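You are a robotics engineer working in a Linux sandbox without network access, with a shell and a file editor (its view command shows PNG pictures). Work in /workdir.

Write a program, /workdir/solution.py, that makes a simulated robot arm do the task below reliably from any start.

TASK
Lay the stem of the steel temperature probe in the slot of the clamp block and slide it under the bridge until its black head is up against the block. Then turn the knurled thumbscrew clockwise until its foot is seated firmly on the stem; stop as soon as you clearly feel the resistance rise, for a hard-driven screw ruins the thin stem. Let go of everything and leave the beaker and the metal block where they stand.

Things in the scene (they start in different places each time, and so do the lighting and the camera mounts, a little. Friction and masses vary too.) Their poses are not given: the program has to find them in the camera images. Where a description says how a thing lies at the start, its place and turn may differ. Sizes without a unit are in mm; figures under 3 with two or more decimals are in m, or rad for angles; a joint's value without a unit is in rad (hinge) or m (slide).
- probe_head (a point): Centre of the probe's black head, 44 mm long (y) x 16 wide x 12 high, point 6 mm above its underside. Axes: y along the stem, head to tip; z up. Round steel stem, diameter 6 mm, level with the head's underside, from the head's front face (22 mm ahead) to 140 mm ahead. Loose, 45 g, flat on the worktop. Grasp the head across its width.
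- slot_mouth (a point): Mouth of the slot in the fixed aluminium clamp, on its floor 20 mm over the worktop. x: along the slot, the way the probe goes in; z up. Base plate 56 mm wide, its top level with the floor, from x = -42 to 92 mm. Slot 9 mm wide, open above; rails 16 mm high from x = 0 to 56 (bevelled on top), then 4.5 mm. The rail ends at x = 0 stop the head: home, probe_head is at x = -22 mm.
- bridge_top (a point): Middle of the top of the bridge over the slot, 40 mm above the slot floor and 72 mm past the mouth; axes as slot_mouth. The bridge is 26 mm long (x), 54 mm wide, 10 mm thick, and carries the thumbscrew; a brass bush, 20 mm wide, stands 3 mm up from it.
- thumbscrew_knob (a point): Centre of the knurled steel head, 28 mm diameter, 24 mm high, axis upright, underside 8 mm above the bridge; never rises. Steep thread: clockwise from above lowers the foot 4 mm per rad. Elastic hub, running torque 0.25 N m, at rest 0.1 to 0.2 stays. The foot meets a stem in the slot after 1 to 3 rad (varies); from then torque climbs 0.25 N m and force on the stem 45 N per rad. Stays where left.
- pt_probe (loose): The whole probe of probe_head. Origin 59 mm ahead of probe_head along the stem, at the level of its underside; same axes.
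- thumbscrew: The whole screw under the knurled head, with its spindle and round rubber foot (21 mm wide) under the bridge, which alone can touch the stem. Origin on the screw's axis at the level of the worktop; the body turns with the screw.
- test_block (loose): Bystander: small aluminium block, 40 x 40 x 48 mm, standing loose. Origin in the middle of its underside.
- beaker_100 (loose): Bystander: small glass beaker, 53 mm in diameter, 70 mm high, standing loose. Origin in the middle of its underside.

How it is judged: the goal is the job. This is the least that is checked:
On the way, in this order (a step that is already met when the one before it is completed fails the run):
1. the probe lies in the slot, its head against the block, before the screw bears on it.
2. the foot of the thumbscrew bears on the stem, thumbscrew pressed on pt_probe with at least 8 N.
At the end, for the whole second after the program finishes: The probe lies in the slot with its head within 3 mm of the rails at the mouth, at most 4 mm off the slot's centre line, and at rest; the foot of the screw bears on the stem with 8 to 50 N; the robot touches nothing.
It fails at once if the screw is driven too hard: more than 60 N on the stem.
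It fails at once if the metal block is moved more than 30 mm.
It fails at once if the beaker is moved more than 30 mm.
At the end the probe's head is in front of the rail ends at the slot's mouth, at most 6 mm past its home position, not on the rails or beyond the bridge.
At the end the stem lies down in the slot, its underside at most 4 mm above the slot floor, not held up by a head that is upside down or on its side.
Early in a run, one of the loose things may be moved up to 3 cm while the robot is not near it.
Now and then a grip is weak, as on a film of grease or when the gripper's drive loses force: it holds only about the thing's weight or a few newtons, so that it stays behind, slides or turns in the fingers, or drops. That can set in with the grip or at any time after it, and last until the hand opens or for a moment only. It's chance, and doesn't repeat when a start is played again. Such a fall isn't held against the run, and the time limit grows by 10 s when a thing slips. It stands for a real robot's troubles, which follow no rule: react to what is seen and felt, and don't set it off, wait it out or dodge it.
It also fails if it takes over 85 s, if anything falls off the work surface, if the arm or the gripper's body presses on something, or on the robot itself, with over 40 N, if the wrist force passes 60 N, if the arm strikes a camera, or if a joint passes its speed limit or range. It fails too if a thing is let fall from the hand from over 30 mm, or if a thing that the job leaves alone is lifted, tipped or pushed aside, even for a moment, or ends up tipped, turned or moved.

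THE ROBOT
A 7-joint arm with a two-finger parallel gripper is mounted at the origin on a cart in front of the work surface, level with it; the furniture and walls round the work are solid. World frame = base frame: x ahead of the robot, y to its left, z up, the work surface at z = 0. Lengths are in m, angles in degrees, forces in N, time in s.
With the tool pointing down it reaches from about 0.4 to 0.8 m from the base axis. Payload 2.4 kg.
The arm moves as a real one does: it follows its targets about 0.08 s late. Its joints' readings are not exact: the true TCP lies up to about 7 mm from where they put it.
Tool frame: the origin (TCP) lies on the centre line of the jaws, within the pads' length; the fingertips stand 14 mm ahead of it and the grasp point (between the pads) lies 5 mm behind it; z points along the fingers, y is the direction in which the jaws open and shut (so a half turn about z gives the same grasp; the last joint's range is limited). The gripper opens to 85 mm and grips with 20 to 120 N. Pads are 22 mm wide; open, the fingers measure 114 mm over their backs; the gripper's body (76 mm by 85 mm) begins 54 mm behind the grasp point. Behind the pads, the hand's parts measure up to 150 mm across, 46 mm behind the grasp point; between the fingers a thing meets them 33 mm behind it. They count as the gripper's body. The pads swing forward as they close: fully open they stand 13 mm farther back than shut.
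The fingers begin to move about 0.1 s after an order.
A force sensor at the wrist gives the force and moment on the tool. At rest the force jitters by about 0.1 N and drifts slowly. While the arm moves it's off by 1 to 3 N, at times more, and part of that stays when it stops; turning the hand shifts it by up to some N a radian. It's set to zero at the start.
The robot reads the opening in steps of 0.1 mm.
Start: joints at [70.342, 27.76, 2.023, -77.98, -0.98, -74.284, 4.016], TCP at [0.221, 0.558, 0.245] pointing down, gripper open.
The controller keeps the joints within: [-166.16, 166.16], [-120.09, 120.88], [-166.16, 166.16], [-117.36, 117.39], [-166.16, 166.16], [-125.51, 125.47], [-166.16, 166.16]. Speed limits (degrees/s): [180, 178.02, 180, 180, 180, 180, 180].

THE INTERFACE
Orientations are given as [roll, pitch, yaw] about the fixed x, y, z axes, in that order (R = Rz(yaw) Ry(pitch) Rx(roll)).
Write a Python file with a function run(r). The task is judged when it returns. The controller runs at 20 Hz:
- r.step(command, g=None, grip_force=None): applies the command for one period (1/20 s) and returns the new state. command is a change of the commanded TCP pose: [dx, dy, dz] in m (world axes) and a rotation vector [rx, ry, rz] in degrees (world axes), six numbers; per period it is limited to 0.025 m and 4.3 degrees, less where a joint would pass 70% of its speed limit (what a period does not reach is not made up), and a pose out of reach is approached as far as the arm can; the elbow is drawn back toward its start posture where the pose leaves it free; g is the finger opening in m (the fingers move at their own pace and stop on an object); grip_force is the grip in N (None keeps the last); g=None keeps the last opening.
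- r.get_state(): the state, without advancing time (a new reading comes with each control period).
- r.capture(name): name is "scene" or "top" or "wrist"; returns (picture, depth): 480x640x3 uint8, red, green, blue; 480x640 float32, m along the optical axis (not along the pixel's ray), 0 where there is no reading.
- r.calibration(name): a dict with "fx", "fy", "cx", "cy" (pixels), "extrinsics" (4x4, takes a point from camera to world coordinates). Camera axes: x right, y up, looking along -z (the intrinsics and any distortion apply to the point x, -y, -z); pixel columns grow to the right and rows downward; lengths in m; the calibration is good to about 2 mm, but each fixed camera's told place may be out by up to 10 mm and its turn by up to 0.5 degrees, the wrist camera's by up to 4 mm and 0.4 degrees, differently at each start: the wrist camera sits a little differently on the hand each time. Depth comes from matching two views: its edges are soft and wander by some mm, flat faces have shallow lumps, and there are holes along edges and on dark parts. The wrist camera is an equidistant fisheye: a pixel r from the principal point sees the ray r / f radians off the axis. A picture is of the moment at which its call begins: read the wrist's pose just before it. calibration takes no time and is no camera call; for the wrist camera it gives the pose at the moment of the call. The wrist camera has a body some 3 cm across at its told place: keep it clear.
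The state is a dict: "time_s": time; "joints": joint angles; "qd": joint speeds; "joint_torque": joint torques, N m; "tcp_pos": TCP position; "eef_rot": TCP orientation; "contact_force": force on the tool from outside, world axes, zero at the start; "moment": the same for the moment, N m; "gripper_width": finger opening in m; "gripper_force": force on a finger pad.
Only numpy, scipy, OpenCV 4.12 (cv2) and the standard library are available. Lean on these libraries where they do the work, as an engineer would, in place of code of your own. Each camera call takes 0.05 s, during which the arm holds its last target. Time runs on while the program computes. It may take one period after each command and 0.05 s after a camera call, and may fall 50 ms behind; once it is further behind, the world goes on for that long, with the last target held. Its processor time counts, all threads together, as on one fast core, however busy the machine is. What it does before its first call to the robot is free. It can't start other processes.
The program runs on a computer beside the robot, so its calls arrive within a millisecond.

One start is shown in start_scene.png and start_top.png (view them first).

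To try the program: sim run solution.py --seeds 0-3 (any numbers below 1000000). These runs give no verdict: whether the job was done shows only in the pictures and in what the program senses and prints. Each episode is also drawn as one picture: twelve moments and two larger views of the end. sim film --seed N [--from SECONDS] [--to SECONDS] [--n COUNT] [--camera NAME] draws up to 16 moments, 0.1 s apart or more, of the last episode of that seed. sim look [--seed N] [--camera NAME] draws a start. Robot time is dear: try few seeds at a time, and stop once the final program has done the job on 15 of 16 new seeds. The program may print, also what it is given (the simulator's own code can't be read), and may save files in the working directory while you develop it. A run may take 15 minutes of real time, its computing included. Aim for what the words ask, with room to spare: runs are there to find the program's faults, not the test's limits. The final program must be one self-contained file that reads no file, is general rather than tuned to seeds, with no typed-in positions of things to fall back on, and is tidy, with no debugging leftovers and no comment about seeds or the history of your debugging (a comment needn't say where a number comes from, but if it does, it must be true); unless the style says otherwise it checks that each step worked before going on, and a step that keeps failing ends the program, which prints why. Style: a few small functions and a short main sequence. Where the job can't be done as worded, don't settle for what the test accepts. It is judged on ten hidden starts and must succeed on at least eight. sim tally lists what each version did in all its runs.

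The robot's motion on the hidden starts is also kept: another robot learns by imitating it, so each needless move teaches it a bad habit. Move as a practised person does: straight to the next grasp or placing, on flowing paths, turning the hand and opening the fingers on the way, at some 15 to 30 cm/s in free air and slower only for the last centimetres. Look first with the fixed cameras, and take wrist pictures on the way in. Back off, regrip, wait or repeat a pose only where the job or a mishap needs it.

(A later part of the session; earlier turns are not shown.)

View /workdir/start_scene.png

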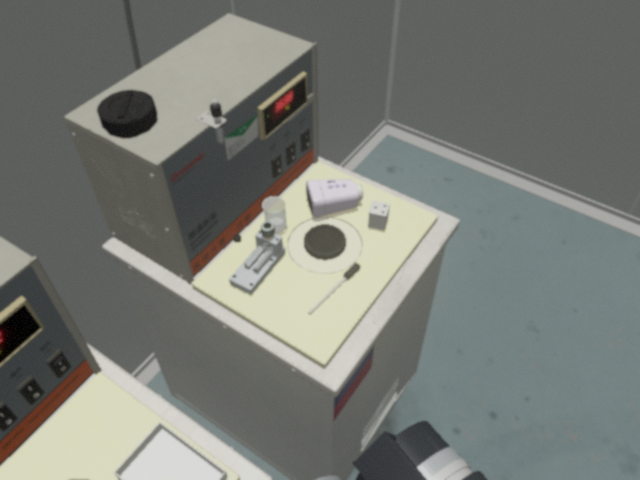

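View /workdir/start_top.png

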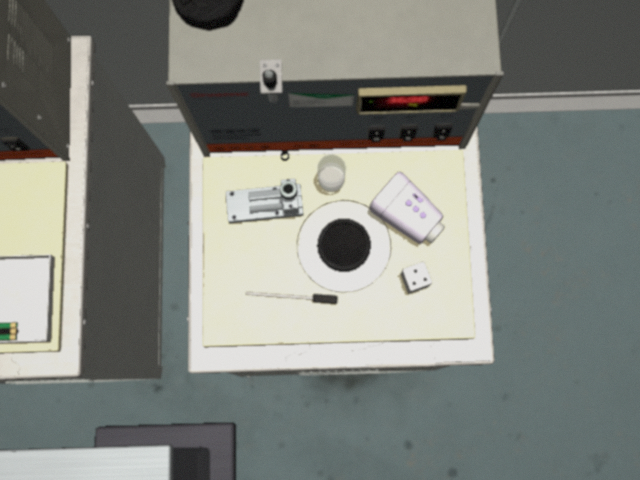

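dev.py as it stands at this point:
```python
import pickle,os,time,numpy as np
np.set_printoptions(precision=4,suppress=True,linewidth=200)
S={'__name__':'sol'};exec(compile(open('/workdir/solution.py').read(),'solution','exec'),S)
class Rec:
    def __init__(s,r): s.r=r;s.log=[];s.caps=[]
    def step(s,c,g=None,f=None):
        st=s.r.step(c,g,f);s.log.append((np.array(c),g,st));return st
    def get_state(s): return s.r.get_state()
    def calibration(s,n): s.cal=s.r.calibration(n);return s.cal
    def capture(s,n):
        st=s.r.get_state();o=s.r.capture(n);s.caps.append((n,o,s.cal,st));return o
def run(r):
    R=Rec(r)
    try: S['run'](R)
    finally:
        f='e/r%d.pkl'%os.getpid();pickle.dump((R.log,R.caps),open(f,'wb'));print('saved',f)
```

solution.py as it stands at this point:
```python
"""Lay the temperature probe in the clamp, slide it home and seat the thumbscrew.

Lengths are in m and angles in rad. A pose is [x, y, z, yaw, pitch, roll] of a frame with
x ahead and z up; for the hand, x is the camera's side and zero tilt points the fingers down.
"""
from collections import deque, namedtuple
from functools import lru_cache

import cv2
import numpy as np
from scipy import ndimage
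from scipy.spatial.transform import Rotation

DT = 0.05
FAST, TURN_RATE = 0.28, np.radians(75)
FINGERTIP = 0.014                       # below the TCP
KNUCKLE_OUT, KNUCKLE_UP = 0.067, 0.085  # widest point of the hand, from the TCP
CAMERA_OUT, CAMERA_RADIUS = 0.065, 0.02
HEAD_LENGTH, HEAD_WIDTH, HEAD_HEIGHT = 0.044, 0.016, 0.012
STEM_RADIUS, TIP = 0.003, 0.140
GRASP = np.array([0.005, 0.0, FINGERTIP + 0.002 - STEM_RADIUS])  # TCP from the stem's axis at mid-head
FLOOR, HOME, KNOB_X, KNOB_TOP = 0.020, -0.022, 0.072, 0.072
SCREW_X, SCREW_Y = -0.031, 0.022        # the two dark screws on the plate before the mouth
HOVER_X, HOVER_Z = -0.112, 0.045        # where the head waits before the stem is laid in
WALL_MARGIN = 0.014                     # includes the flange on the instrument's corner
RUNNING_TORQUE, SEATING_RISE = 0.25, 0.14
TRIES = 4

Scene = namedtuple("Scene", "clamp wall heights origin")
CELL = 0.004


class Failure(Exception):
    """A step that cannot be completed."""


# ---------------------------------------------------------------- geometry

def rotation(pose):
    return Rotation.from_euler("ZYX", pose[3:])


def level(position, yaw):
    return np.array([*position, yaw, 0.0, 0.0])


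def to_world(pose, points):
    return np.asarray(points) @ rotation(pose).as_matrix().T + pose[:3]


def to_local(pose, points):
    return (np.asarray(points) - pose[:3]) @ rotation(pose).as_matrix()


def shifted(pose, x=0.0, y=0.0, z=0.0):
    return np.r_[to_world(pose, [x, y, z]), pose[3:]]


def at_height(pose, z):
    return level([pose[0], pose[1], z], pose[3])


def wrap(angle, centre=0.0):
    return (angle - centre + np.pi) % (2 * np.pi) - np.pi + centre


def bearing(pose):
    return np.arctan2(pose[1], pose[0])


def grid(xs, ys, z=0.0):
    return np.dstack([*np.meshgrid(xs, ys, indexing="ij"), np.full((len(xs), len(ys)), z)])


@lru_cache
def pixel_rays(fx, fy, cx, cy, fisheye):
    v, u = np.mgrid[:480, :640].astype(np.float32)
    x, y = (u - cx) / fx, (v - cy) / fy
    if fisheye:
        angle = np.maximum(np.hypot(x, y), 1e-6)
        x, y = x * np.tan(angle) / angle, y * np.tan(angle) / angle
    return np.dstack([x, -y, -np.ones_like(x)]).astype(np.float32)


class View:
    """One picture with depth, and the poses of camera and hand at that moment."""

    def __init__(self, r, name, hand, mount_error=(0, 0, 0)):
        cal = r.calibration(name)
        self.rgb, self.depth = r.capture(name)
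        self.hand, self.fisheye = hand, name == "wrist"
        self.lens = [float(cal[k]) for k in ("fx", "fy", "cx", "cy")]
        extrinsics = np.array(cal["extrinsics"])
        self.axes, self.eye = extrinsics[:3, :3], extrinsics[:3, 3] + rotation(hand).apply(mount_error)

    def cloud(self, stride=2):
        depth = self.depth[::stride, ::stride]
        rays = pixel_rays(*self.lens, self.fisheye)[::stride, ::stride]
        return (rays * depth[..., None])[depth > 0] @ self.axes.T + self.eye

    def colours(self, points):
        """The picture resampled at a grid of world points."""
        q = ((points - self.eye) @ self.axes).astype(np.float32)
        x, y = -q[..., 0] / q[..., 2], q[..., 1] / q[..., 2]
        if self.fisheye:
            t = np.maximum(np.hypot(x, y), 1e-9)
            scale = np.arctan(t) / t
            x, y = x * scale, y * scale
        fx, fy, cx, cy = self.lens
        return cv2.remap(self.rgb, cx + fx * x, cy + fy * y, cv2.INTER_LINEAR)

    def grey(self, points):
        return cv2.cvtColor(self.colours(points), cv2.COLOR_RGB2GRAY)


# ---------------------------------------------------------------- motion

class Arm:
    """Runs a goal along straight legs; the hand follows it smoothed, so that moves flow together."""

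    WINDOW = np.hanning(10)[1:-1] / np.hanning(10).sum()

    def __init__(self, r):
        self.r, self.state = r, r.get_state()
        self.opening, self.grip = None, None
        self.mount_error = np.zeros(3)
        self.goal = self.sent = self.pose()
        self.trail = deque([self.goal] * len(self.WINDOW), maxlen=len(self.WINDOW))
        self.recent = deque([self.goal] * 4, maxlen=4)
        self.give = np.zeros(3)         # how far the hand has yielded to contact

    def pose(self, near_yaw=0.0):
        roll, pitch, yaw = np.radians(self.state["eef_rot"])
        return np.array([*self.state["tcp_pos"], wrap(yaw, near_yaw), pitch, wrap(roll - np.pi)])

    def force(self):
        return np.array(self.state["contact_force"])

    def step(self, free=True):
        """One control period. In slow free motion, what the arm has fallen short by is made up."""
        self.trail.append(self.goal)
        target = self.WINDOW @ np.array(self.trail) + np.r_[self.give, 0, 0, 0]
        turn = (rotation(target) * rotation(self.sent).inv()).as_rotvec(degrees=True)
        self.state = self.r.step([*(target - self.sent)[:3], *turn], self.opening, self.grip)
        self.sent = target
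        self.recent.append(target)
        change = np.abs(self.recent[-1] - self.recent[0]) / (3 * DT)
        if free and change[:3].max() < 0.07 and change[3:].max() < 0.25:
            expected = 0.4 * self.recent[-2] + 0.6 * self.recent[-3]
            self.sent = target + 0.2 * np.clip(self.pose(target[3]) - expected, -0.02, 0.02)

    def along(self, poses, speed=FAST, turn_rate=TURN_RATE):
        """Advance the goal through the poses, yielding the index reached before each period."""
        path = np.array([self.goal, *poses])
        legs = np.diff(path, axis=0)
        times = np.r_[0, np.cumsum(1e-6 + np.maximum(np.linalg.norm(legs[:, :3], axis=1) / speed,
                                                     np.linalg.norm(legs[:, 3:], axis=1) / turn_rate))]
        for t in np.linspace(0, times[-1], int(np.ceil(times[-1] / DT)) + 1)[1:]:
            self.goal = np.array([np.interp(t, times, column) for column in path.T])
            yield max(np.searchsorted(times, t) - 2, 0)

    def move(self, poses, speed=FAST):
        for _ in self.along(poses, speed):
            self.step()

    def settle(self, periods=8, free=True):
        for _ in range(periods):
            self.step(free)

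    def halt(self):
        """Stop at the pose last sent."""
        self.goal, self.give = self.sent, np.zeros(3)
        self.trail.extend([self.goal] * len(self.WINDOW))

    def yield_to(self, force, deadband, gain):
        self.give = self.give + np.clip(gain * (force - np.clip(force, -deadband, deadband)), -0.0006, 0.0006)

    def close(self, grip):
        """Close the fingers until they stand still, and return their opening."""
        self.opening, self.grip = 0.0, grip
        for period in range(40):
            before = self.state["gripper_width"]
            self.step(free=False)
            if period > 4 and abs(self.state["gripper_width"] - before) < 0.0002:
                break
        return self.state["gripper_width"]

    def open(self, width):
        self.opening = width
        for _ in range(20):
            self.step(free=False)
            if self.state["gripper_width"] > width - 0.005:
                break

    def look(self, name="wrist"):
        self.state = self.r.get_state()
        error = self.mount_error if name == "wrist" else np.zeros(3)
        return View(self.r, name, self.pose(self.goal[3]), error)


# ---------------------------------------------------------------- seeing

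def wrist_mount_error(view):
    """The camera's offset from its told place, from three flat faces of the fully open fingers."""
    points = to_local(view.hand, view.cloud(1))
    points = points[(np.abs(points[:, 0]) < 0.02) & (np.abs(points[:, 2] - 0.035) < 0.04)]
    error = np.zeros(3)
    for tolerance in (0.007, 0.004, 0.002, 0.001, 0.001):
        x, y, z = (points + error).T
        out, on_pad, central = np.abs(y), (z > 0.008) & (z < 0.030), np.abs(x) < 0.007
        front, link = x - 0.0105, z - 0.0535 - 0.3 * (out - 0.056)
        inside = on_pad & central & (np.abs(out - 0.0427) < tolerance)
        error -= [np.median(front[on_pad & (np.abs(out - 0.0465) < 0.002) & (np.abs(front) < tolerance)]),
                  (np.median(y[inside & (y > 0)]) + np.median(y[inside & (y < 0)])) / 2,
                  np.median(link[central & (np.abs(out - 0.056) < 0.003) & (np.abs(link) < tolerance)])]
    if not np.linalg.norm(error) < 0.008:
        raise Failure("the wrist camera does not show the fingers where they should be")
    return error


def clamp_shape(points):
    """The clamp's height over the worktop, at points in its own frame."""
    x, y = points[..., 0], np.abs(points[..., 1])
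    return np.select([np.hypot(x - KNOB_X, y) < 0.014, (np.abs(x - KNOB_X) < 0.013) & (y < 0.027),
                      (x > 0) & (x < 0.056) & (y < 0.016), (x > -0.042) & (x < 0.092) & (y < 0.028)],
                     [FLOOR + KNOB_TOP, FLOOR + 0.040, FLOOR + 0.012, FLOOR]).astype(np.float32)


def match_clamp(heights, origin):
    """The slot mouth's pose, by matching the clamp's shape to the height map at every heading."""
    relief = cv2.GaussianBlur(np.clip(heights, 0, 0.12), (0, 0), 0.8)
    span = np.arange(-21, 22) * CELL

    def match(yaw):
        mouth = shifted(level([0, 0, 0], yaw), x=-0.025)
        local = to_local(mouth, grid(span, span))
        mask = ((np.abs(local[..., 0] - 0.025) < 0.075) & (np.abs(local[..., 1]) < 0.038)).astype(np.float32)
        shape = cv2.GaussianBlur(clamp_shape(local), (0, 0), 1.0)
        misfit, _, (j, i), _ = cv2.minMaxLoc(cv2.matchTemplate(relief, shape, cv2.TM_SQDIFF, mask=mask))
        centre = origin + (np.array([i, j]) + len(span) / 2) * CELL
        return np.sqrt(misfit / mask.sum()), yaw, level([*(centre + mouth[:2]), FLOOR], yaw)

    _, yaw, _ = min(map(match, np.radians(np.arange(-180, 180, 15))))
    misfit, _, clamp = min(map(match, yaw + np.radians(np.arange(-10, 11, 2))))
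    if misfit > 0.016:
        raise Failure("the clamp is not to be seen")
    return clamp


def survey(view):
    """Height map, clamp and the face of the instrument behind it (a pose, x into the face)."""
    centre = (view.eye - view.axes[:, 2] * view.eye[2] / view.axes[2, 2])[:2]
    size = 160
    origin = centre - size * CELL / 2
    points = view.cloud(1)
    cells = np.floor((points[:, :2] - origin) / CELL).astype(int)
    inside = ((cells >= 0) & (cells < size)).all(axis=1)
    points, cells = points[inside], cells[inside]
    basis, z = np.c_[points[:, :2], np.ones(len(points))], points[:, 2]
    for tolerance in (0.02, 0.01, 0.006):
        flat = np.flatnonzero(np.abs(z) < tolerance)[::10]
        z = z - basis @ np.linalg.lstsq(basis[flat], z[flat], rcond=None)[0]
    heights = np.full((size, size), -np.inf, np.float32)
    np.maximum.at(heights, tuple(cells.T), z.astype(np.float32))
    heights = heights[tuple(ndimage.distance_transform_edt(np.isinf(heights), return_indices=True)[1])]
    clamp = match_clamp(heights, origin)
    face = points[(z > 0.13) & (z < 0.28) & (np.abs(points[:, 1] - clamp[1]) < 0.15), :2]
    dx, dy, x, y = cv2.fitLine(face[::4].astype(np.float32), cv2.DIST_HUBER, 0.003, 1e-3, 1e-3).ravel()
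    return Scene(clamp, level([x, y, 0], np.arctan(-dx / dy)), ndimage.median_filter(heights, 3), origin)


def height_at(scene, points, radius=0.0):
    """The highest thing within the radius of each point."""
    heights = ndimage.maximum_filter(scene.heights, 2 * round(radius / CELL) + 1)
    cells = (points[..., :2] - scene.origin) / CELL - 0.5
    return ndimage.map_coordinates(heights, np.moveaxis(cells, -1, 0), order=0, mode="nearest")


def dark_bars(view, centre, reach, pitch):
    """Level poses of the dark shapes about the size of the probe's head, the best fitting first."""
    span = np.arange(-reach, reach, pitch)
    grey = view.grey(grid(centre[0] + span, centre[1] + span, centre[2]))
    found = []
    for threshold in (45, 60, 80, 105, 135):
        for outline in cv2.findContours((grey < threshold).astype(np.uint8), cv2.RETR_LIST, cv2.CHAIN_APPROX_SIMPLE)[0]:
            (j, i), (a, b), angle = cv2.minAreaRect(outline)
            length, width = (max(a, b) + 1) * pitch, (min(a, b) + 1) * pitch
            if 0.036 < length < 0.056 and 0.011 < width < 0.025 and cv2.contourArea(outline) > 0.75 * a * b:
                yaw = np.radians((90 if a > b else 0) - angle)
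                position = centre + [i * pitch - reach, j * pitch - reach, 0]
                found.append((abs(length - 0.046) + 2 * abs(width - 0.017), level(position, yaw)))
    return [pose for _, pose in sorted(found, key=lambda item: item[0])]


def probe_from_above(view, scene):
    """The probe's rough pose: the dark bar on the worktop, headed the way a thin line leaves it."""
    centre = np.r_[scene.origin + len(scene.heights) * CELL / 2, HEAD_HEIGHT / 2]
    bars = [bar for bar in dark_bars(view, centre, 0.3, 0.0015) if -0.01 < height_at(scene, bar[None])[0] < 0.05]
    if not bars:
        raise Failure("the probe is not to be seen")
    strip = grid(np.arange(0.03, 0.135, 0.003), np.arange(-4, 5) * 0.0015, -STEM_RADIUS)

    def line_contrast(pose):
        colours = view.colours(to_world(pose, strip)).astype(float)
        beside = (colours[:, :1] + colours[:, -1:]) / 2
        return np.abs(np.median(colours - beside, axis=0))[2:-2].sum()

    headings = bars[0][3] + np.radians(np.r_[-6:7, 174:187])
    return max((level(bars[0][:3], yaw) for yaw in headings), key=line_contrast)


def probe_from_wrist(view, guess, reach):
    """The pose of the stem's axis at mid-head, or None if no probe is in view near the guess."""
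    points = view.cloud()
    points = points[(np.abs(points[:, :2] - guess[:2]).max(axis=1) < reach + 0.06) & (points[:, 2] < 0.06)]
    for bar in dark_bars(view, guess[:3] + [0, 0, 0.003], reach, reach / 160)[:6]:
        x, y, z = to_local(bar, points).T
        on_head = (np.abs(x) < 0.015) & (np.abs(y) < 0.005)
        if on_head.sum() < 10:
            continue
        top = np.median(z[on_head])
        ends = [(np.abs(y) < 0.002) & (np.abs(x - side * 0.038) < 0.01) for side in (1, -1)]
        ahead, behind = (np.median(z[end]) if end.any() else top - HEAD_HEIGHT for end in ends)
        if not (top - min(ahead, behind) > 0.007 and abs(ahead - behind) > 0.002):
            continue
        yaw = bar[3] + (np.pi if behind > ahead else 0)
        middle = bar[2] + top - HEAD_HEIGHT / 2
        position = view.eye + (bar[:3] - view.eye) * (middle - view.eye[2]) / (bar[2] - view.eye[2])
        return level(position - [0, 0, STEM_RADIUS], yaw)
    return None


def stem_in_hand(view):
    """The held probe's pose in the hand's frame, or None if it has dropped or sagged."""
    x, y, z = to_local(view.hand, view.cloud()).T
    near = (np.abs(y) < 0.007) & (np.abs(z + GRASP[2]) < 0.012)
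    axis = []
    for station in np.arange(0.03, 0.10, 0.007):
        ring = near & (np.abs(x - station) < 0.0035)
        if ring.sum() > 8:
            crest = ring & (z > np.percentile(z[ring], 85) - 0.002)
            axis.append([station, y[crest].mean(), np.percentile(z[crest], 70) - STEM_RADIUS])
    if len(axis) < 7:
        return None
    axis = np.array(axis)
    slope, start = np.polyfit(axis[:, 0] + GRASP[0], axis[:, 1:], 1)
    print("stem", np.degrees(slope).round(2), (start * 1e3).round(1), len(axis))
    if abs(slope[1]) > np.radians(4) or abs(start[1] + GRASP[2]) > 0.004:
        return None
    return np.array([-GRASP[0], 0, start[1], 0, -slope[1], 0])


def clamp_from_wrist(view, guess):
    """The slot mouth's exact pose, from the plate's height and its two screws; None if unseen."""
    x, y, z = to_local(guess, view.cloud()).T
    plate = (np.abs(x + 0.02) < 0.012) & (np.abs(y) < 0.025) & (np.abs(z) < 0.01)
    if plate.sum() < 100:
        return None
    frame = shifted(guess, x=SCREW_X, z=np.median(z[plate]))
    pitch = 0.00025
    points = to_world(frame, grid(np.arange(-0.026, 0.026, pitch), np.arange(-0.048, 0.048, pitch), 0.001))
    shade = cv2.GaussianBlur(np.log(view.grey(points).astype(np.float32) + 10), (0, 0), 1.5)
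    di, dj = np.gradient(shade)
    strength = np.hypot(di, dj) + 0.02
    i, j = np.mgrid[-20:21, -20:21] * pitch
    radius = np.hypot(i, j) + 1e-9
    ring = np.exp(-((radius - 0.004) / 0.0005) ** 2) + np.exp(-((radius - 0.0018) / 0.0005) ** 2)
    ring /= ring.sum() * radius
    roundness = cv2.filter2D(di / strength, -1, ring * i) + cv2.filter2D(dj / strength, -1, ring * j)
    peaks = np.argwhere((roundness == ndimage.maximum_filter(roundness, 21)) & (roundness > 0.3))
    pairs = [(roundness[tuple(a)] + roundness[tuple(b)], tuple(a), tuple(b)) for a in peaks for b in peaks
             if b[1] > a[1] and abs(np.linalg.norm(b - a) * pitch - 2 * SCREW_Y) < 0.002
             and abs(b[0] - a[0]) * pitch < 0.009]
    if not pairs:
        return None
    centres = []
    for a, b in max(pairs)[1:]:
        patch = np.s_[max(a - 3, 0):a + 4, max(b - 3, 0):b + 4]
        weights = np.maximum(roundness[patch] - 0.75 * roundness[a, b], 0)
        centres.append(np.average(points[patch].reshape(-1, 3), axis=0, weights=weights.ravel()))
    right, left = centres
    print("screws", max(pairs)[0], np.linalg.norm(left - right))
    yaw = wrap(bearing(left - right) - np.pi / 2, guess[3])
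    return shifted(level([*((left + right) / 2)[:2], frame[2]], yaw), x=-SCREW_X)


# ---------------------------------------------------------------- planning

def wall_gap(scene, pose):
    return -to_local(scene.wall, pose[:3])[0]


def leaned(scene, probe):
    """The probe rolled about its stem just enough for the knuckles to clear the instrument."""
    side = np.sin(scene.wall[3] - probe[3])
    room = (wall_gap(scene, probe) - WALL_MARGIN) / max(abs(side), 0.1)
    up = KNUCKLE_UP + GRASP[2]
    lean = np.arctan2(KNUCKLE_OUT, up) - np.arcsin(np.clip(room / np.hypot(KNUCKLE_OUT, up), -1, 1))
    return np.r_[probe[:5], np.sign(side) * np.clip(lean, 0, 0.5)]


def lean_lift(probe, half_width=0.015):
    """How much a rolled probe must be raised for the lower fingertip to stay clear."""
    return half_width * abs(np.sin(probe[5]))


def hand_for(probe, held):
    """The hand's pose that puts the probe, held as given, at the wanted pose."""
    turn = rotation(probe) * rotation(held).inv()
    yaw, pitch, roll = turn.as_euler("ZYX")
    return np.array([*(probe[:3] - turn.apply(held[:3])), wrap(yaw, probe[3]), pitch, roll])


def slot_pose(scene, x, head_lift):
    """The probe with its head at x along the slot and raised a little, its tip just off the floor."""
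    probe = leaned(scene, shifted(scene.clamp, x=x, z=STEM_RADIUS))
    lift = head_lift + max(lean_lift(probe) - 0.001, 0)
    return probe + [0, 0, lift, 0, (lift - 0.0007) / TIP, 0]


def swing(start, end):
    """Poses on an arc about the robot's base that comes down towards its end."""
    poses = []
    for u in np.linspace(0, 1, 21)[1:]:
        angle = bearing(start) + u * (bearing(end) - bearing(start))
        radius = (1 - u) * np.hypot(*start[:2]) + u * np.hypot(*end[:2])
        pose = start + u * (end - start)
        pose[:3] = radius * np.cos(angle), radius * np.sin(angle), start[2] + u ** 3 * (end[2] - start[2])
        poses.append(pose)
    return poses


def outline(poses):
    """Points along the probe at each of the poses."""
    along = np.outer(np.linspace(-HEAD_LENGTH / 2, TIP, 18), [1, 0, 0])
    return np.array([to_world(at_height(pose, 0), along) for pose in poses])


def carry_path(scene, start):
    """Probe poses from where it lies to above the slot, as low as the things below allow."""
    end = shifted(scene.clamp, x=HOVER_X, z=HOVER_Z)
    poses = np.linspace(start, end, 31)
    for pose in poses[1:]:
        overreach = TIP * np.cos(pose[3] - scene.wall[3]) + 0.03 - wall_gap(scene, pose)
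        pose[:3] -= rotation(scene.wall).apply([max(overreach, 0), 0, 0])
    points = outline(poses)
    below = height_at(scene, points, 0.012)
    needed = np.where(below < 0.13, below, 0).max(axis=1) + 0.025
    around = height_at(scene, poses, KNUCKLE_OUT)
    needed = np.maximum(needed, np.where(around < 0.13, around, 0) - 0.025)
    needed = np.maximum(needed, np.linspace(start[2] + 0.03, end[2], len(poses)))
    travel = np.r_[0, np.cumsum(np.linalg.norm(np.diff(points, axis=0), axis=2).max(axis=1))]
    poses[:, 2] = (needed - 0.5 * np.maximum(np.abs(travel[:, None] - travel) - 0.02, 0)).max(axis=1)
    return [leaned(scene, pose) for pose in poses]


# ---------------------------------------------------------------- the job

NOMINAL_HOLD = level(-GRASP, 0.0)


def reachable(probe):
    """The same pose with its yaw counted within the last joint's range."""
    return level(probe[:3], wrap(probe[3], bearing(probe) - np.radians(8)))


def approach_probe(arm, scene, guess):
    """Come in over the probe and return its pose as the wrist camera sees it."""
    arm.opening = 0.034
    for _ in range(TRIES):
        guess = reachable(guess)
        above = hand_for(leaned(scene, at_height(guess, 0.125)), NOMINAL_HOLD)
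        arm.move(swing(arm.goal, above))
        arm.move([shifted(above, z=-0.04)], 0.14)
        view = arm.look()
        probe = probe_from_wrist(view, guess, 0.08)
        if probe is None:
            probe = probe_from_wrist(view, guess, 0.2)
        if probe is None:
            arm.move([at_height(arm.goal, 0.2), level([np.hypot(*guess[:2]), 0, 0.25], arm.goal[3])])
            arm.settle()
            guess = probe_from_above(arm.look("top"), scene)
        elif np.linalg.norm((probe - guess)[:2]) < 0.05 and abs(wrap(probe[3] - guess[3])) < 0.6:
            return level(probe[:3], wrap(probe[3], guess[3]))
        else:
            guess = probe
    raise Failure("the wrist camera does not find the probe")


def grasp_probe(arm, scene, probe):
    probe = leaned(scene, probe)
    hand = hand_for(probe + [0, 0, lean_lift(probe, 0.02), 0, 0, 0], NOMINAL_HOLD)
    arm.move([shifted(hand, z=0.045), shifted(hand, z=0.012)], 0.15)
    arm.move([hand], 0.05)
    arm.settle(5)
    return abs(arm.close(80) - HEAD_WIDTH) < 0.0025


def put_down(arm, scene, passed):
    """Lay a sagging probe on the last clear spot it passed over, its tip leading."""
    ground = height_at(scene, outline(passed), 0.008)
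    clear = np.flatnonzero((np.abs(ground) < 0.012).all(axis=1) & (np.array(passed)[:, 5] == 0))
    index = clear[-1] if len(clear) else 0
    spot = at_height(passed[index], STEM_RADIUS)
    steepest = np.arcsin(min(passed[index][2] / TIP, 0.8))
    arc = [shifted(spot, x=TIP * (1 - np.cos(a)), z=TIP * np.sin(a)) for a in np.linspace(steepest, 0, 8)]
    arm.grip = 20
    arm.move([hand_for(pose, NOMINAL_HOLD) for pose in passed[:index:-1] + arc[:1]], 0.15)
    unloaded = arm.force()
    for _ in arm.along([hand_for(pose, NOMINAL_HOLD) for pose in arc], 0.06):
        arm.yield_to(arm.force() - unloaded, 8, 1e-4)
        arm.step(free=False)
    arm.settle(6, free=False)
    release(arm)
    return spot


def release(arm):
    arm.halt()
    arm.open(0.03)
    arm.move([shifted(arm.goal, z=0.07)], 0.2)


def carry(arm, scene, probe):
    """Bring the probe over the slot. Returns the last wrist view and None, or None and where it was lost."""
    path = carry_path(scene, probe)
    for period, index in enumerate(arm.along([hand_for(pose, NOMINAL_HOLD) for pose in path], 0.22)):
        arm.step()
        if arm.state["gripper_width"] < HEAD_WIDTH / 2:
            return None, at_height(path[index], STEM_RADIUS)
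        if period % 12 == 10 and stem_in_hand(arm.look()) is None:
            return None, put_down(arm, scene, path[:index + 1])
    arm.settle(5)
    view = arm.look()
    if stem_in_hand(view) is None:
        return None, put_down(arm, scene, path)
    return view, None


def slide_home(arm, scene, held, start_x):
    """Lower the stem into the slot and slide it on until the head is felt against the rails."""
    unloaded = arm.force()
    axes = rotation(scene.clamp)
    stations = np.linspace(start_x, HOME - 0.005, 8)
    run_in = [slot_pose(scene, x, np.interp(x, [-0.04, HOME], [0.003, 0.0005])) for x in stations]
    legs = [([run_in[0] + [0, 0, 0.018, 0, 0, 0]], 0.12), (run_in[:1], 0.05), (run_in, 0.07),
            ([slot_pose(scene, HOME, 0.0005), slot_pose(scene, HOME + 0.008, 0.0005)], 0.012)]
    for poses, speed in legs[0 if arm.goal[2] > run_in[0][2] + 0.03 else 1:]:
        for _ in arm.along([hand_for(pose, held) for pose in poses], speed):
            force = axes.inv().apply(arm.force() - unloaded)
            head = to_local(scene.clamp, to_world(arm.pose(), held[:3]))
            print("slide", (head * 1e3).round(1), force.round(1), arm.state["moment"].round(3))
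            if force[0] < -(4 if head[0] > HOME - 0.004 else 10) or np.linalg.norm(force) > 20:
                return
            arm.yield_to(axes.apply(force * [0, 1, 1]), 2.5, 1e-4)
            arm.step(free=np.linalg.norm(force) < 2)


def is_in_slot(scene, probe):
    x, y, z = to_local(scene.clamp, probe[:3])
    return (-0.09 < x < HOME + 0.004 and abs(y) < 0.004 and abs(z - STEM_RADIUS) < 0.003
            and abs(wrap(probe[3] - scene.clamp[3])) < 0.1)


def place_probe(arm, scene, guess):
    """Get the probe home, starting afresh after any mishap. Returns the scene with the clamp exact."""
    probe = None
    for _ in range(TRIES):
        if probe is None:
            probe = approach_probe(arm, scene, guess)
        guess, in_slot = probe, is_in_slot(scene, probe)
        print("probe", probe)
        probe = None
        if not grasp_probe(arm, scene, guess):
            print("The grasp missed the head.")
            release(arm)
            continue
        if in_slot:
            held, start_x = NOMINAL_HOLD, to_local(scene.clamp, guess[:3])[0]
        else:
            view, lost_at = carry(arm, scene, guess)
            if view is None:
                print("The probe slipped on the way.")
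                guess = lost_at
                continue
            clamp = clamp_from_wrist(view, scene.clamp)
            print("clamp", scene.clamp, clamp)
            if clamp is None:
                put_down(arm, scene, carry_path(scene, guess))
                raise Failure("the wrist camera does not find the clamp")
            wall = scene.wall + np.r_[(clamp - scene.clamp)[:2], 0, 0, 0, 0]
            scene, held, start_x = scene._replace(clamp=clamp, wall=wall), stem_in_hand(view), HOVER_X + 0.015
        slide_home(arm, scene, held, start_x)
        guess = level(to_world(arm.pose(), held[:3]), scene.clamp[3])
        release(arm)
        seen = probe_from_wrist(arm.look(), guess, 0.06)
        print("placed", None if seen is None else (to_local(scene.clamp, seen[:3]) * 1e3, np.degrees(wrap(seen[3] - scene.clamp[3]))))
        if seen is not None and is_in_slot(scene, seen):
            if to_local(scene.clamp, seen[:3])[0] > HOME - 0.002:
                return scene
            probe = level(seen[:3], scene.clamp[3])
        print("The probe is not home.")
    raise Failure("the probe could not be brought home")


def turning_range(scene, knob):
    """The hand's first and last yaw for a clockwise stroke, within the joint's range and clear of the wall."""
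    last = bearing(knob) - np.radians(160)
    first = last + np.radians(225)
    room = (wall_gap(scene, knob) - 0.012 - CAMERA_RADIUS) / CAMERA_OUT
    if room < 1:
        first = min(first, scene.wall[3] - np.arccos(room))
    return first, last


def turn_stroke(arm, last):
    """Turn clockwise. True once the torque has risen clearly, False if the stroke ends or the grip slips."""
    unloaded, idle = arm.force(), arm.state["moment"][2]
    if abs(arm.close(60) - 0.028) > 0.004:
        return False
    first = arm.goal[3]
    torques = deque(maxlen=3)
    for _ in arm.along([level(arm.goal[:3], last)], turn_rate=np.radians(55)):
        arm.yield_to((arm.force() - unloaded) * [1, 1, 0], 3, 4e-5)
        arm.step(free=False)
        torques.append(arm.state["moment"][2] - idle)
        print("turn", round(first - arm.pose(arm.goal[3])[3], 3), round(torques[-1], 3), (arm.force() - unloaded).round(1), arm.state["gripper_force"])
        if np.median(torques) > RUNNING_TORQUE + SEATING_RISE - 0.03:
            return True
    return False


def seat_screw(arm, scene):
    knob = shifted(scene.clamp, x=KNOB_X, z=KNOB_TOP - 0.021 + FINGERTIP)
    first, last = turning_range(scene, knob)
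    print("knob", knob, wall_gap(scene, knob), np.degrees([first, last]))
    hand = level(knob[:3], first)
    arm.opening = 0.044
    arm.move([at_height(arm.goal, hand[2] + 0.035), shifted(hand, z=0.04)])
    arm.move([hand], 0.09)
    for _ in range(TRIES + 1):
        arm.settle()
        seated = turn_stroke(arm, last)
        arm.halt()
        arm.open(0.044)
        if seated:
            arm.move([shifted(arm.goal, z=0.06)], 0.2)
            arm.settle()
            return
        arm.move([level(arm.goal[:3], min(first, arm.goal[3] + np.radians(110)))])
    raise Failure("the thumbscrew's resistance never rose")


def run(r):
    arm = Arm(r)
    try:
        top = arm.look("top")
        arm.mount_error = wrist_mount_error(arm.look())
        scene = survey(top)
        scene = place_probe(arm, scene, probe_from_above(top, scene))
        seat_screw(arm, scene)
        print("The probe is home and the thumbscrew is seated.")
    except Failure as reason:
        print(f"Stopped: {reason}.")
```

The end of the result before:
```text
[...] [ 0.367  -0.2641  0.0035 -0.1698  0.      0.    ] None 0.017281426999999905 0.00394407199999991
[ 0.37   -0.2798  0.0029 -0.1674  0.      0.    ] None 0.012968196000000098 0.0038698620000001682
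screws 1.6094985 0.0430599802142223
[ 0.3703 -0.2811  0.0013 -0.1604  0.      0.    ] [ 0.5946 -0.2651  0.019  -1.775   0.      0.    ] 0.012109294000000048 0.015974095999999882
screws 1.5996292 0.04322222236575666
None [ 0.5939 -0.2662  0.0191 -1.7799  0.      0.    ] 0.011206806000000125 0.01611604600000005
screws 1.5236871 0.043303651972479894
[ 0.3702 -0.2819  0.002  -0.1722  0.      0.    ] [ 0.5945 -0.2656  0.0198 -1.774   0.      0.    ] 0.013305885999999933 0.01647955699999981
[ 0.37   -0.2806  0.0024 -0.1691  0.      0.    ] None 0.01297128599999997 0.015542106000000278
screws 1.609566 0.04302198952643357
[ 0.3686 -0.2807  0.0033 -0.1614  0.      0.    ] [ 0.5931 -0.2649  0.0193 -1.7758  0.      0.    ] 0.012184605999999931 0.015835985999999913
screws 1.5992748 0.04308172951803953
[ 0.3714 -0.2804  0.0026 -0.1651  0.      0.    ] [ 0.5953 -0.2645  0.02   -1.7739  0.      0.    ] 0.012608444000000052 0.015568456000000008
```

```bash
cd /workdir; sed -i 's/-0.031, 0.022  /-0.031, 0.0215 /' solution.py; sim run dev.py --seeds 0 --film
```

```text
seed 0: ran (14.87 s, 0.12 s of it while the program computed)
  peaks (forces smoothed over 0.04 s; joint_speed as a share of its limit): {'wrist_N': 17.78, 'joint_speed': 0.16}
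  printed:
    probe [ 0.3701 -0.2807  0.0032 -0.1622  0.      0.    ]
    The grasp missed the head.
    probe [ 0.3704 -0.2793  0.0033 -0.1691  0.      0.    ]
    The grasp missed the head.
    probe [ 0.3707 -0.2781  0.0033 -0.1767  0.      0.    ]
    The grasp missed the head.
    probe [ 0.3711 -0.2768  0.0035 -0.1822  0.      0.    ]
    The grasp missed the head.
    Stopped: the probe could not be brought home.
    saved e/r1332.pkl
seed 0 drawn, picture: /workdir/pics/film_15_0.png
1 run
```

```bash
cd /workdir; cat > lg.py <<'E'
import pickle,sys,numpy as np,cv2
np.set_printoptions(precision=2,suppress=True,linewidth=200)
log,caps=pickle.load(open('e/r%s.pkl'%sys.argv[1],'rb'))
a,b=float(sys.argv[2]),float(sys.argv[3]);k=int(sys.argv[4]) if len(sys.argv)>4 else 1
for c,g,s in log[::k]:
    if a<=s['time_s']<=b: print('%.2f'%s['time_s'],(s['tcp_pos']*1e3).round(1),s['eef_rot'].round(1),g,'%.1f %.0f'%(s['gripper_width']*1e3,s['gripper_force']),s['contact_force'].round(1),s['moment'])
T=[cv2.putText(c[1][0][...,::-1].copy(),'%.2f'%c[3]['time_s'],(5,25),0,.8,(0,0,255),2) for c in caps[2:14]];T+=[T[0]*0]*(-len(T)%3)
cv2.imwrite('m.png',np.vstack([np.hstack(T[i:i+3]) for i in range(0,len(T),3)]))
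E
python3 lg.py 1332 3.3 7.2
```

```text
3.33 [ 477.7 -117.1  193.2] [180.   -0.1   5.9] 0.034 34.0 0 [ 2.3 -2.  -0.4] [-0.03 -0.05 -0.02]
3.38 [ 472.5 -129.6  190.5] [180.   -0.2   4.7] 0.034 34.0 0 [ 0.9 -1.6 -0.3] [-0.05 -0.05  0.01]
3.42 [ 466.9 -141.8  187.6] [180.   -0.2   3.5] 0.034 34.0 0 [ 0.9 -1.1  0.6] [-0.05 -0.07 -0.01]
3.48 [ 460.9 -153.9  184.4] [180.   -0.2   2.3] 0.034 34.0 0 [ 1.5 -0.9 -0.4] [-0.03 -0.07 -0.01]
3.52 [ 454.6 -165.7  181. ] [180.   -0.2   1.1] 0.034 34.0 0 [ 2.  -1.2 -0.6] [-0.05 -0.05 -0.03]
3.58 [ 448.  -177.4  177.5] [180.   -0.2  -0.1] 0.034 34.0 0 [ 1.7 -1.6 -0.1] [-0.04 -0.06 -0.03]
3.62 [ 441.1 -188.8  173.8] [180.   -0.2  -1.3] 0.034 34.0 0 [ 0.9 -1.5 -1. ] [-0.03 -0.06 -0.02]
3.67 [ 433.8 -200.   169.9] [180.   -0.2  -2.5] 0.034 34.0 0 [ 0.7 -1.7 -0. ] [-0.06 -0.07 -0.02]
3.73 [ 426.3 -210.9  166. ] [180.   -0.2  -3.7] 0.034 34.0 0 [ 0.6 -1.4  0.2] [-0.06 -0.06 -0.01]
3.77 [ 418.5 -221.6  161.9] [180.   -0.2  -4.9] 0.034 34.0 0 [ 1.6 -1.8  0.5] [-0.04 -0.04 -0.02]
3.83 [ 410.5 -232.1  157.7] [180.   -0.2  -6.1] 0.034 34.0 0 [ 2.3 -1.6  0.3] [-0.05 -0.05 -0.01]
3.88 [ 402.3 -242.1  153.3] [180.   -0.2  -7.2] 0.034 34.0 0 [ 1.9 -1.2  0.5] [-0.06 -0.03 -0.03]
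3.92 [ 394.4 -251.4  148.7] [179.9  -0.2  -8.4] 0.034 34.0 0 [ 0.7 -1.7 -0.2] [-0.08 -0.02 -0.02]
3.98 [ 387.4 -259.4  143.8] [179.9  -0.2  -9.4] 0.034 34.0 0 [ 0.4 -2.4  0.1] [-0.11  0.01 -0.02]
4.03 [ 382.  -265.5  138.4] [179.9  -0.2 -10.1] 0.034 34.0 0 [ 0.5 -1.5  0.2] [-0.09 -0.   -0.02]
4.08 [ 378.2 -269.9  132.6] [179.9  -0.2 -10.7] 0.034 34.0 0 [ 0.8 -2.8  0.8] [-0.1   0.02 -0.01]
4.17 [ 375.5 -271.3  122.3] [180.   -0.  -10.9] 0.034 34.0 0 [ 0.7 -1.7  0.2] [-0.02  0.   -0.02]
4.22 [ 376.8 -271.1  118.2] [179.9  -0.2 -10.8] 0.034 34.0 0 [ 1.5 -2.   1. ] [-0.05 -0.05 -0.02]
4.28 [ 378.  -271.   112.6] [179.9  -0.3 -10.7] 0.034 34.0 0 [ 1.8 -1.6  1. ] [-0.05 -0.06 -0.03]
4.33 [ 378.3 -270.7  105.7] [179.9  -0.3 -10.5] 0.034 34.0 0 [ 1.1 -1.2  0.3] [-0.03 -0.04 -0.01]
4.38 [ 378.  -271.    98.4] [180.   -0.2 -10.3] 0.034 34.0 0 [ 0.9 -0.5  0. ] [-0.02 -0.03 -0.02]
4.42 [ 377.6 -272.    91.3] [180.   -0.1 -10.2] 0.034 34.0 0 [ 0.8 -1.2 -0.1] [-0.04 -0.04 -0.02]
4.47 [ 377.2 -273.7   84.4] [180.   -0.1 -10. ] 0.034 34.0 0 [ 1.6 -0.7 -0.5] [-0.04 -0.04 -0.01]
4.53 [ 376.8 -275.7   77.5] [180.   -0.1  -9.8] 0.034 34.0 0 [ 1.6 -0.9 -0.2] [-0.05 -0.05 -0.03]
4.58 [ 376.3 -277.7   70.5] [180.   -0.1  -9.6] 0.034 34.0 0 [ 1.3 -1.4 -0.3] [-0.05 -0.04 -0.01]
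4.62 [ 375.9 -279.4   63.5] [180.   -0.1  -9.5] 0.034 34.0 0 [ 1.7 -2.   0. ] [-0.05 -0.03 -0.01]
4.67 [ 375.6 -280.5   56.5] [180.   -0.1  -9.4] 0.034 34.0 0 [ 1.3 -2.3 -0. ] [-0.06 -0.04 -0.02]
4.72 [ 375.4 -281.1   49.5] [180.   -0.1  -9.4] 0.034 34.0 0 [ 1.4 -1.6 -0.1] [-0.05 -0.02 -0.01]
4.78 [ 375.2 -281.3   42.6] [180.   -0.1  -9.4] 0.034 34.0 0 [ 0.9 -2.  -0. ] [-0.06 -0.03 -0.01]
4.83 [ 375.  -281.2   36.4] [-180.    -0.1   -9.3] 0.034 34.0 0 [ 1.4 -1.5 -0.8] [-0.03 -0.06 -0.01]
4.88 [ 374.9 -281.1   31.1] [-180.    -0.    -9.3] 0.034 34.0 0 [ 1.3 -1.8 -0.5] [-0.06 -0.05 -0.02]
4.92 [ 374.9 -281.    26.9] [-180.    -0.    -9.3] 0.034 34.0 0 [ 1.4 -1.3 -0.2] [-0.04 -0.04 -0.01]
4.97 [ 374.9 -281.    23.7] [-180.    -0.    -9.3] 0.034 34.0 0 [ 1.3 -1.7 -0.4] [-0.06 -0.04 -0.01]
5.03 [ 375.1 -281.1   21.4] [-180.    -0.    -9.3] 0.034 34.0 0 [ 1.4 -1.5 -0.3] [-0.04 -0.05 -0.03]
5.08 [ 375.2 -281.2   19.8] [-180.    -0.1   -9.3] 0.034 34.0 0 [ 1.4 -1.7 -0.4] [-0.04 -0.07 -0.02]
5.12 [ 375.3 -281.4   18.7] [180.   -0.1  -9.3] 0.034 34.0 0 [ 0.9 -1.5 -0.3] [-0.06 -0.04 -0.02]
5.17 [ 375.4 -281.5   17.9] [180.   -0.1  -9.3] 0.0 34.0 0 [ 1.1 -1.8 -0.2] [-0.04 -0.05 -0.01]
5.22 [ 375.4 -281.5   17.4] [180.   -0.1  -9.3] 0.0 34.0 0 [ 1.4 -1.6 -0. ] [-0.02 -0.06 -0.02]
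5.28 [ 375.4 -281.5   17.2] [180.   -0.1  -9.3] 0.0 28.1 0 [ 1.2 -1.6 -0. ] [-0.05 -0.06 -0.01]
5.33 [ 375.4 -281.5   17.2] [180.   -0.1  -9.3] 0.0 20.7 0 [ 1.3 -1.5 -0.1] [-0.04 -0.06 -0.  ]
5.38 [ 375.4 -281.5   17.3] [180.   -0.1  -9.3] 0.0 13.5 40 [-2.2  1.6 17.4] [0.43 0.53 0.01]
5.42 [ 375.5 -281.6   17.4] [180.   -0.1  -9.3] 0.0 12.2 80 [-0.1 -0.3 14.8] [0.15 0.19 0.02]
5.47 [ 375.5 -281.6   17.4] [180.   -0.1  -9.3] 0.0 12.2 80 [ 0.2  0.5 15.7] [0.33 0.13 0.03]
5.53 [ 375.5 -281.6   17.4] [180.   -0.1  -9.3] 0.03 12.2 80 [ 0.5  0.7 15.6] [0.36 0.12 0.03]
5.58 [ 375.5 -281.6   17.4] [180.   -0.1  -9.3] 0.03 12.2 80 [ 0.8  1.  15.5] [0.4  0.06 0.  ]
5.62 [ 375.5 -281.5   17.2] [180.   -0.1  -9.3] 0.03 18.1 0 [ 1.5 -1.6  0.6] [-0.07 -0.06 -0.  ]
5.67 [ 375.5 -281.3   17.1] [-180.    -0.1   -9.3] 0.03 25.5 0 [ 1.5 -1.5  0.4] [-0.05 -0.05 -0.02]
5.72 [ 375.5 -281.1   17. ] [-180.    -0.1   -9.3] 0.03 29.8 0 [ 1.4 -1.6  0.2] [-0.04 -0.03 -0.01]
5.78 [ 375.5 -281.2   17. ] [-180.    -0.1   -9.3] 0.03 30.0 0 [ 1.4 -1.6  0.2] [-0.04 -0.06 -0.01]
5.83 [ 375.3 -281.3   17.1] [-180.    -0.1   -9.3] 0.03 30.0 0 [ 1.6 -1.8 -0.3] [-0.05 -0.06 -0.  ]
5.88 [ 374.6 -280.8   18.2] [-179.9    0.1   -9.3] 0.03 30.0 0 [ 1.6 -1.9 -0.5] [-0.05 -0.05 -0.01]
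5.92 [ 373.7 -280.1   21. ] [-179.8    0.2   -9.3] 0.03 30.0 0 [ 1.5 -1.2 -0.5] [-0.04 -0.04 -0.01]
5.97 [ 373.1 -280.    26.3] [-179.8    0.3   -9.3] 0.03 30.0 0 [ 1.4 -1.6 -0.6] [-0.03 -0.05 -0.02]
6.03 [ 373.2 -280.5   33.8] [-179.9    0.3   -9.3] 0.03 30.0 0 [ 1.2 -1.2  0. ] [-0.05 -0.04 -0.03]
6.08 [ 373.7 -281.1   42.7] [-179.9    0.2   -9.3] 0.03 30.0 0 [ 1.3 -1.   0.1] [-0.04 -0.03 -0.02]
6.12 [ 374.1 -281.4   51.9] [-180.     0.1   -9.3] 0.034 30.0 0 [ 1.2 -1.2  0.1] [-0.07 -0.06 -0.03]
6.17 [ 374.3 -281.5   61.1] [-180.     0.    -9.3] 0.034 30.0 0 [ 0.9 -1.7  0.8] [-0.05 -0.06 -0.03]
6.22 [ 374.4 -281.4   70.3] [-180.     0.    -9.3] 0.034 33.7 0 [ 0.8 -2.2  0. ] [-0.04 -0.05 -0.03]
6.28 [ 374.3 -281.3   80. ] [-180.     0.    -9.3] 0.034 34.0 0 [ 0.6 -1.5 -0.3] [-0.03 -0.05 -0.01]
6.33 [ 374.2 -281.2   90.3] [-180.     0.    -9.3] 0.034 34.0 0 [ 0.6 -1.9  0.5] [-0.05 -0.06 -0.02]
6.38 [ 374.3 -281.3  101.3] [-180.     0.    -9.3] 0.034 34.0 0 [ 1.5 -1.5 -0.2] [-0.04 -0.03 -0.02]
6.42 [ 374.6 -281.5  112.1] [-180.    -0.    -9.3] 0.034 34.0 0 [ 0.6 -1.5  0.1] [-0.04 -0.05 -0.01]
6.47 [ 375.1 -281.9  121.1] [180.   -0.2  -9.3] 0.034 34.0 0 [ 0.9 -1.4  1.5] [-0.04 -0.06 -0.02]
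6.53 [ 375.8 -282.4  126.7] [179.9  -0.3  -9.3] 0.034 34.0 0 [ 1.2 -1.8  1.6] [-0.05 -0.06 -0.01]
6.58 [ 375.9 -282.7  128. ] [179.9  -0.4  -9.3] 0.034 34.0 0 [ 0.9 -1.4  1.3] [-0.03 -0.01 -0.03]
6.67 [ 375.3 -282.2  122.4] [179.9  -0.1  -9.3] 0.034 34.0 0 [ 1.3 -1.2  0.9] [-0.02 -0.02 -0.02]
6.72 [ 375.2 -282.2  117.7] [179.9  -0.   -9.2] 0.034 34.0 0 [ 1.6 -1.7  1.2] [-0.05 -0.06 -0.03]
6.78 [ 375.2 -281.9  111. ] [179.9   0.   -9.2] 0.034 34.0 0 [ 1.3 -1.8  0.3] [-0.05 -0.04 -0.04]
6.83 [ 374.9 -281.3  103.4] [180.    0.1  -9.3] 0.034 34.0 0 [ 1.9 -1.6  0.1] [-0.04 -0.06 -0.01]
6.88 [ 374.4 -280.9   96. ] [180.    0.2  -9.3] 0.034 34.0 0 [ 1.6 -1.6  0.7] [-0.04 -0.04 -0.01]
6.92 [ 374.2 -280.7   88.8] [-180.     0.3   -9.3] 0.034 34.0 0 [ 0.7 -1.2  0.6] [-0.06 -0.06 -0.01]
6.97 [ 374.2 -280.6   81.8] [-180.     0.3   -9.4] 0.034 34.0 0 [ 1.4 -1.4  0.4] [-0.04 -0.05 -0.01]
7.03 [ 374.2 -280.4   74.8] [-180.     0.3   -9.5] 0.034 34.0 0 [ 1.4 -1.8  0.2] [-0.06 -0.06 -0.02]
7.08 [ 374.3 -280.2   67.9] [-180.     0.3   -9.5] 0.034 34.0 0 [ 1.3 -1.4  0.5] [-0.04 -0.06 -0.03]
7.12 [ 374.3 -280.    60.9] [-180.     0.3   -9.6] 0.034 34.0 0 [ 1.  -1.2  0.7] [-0.03 -0.06 -0.02]
7.17 [ 374.3 -279.9   53.9] [-180.     0.3   -9.6] 0.034 34.0 0 [ 1.  -1.1  0.4] [-0.04 -0.06 -0.01]
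```

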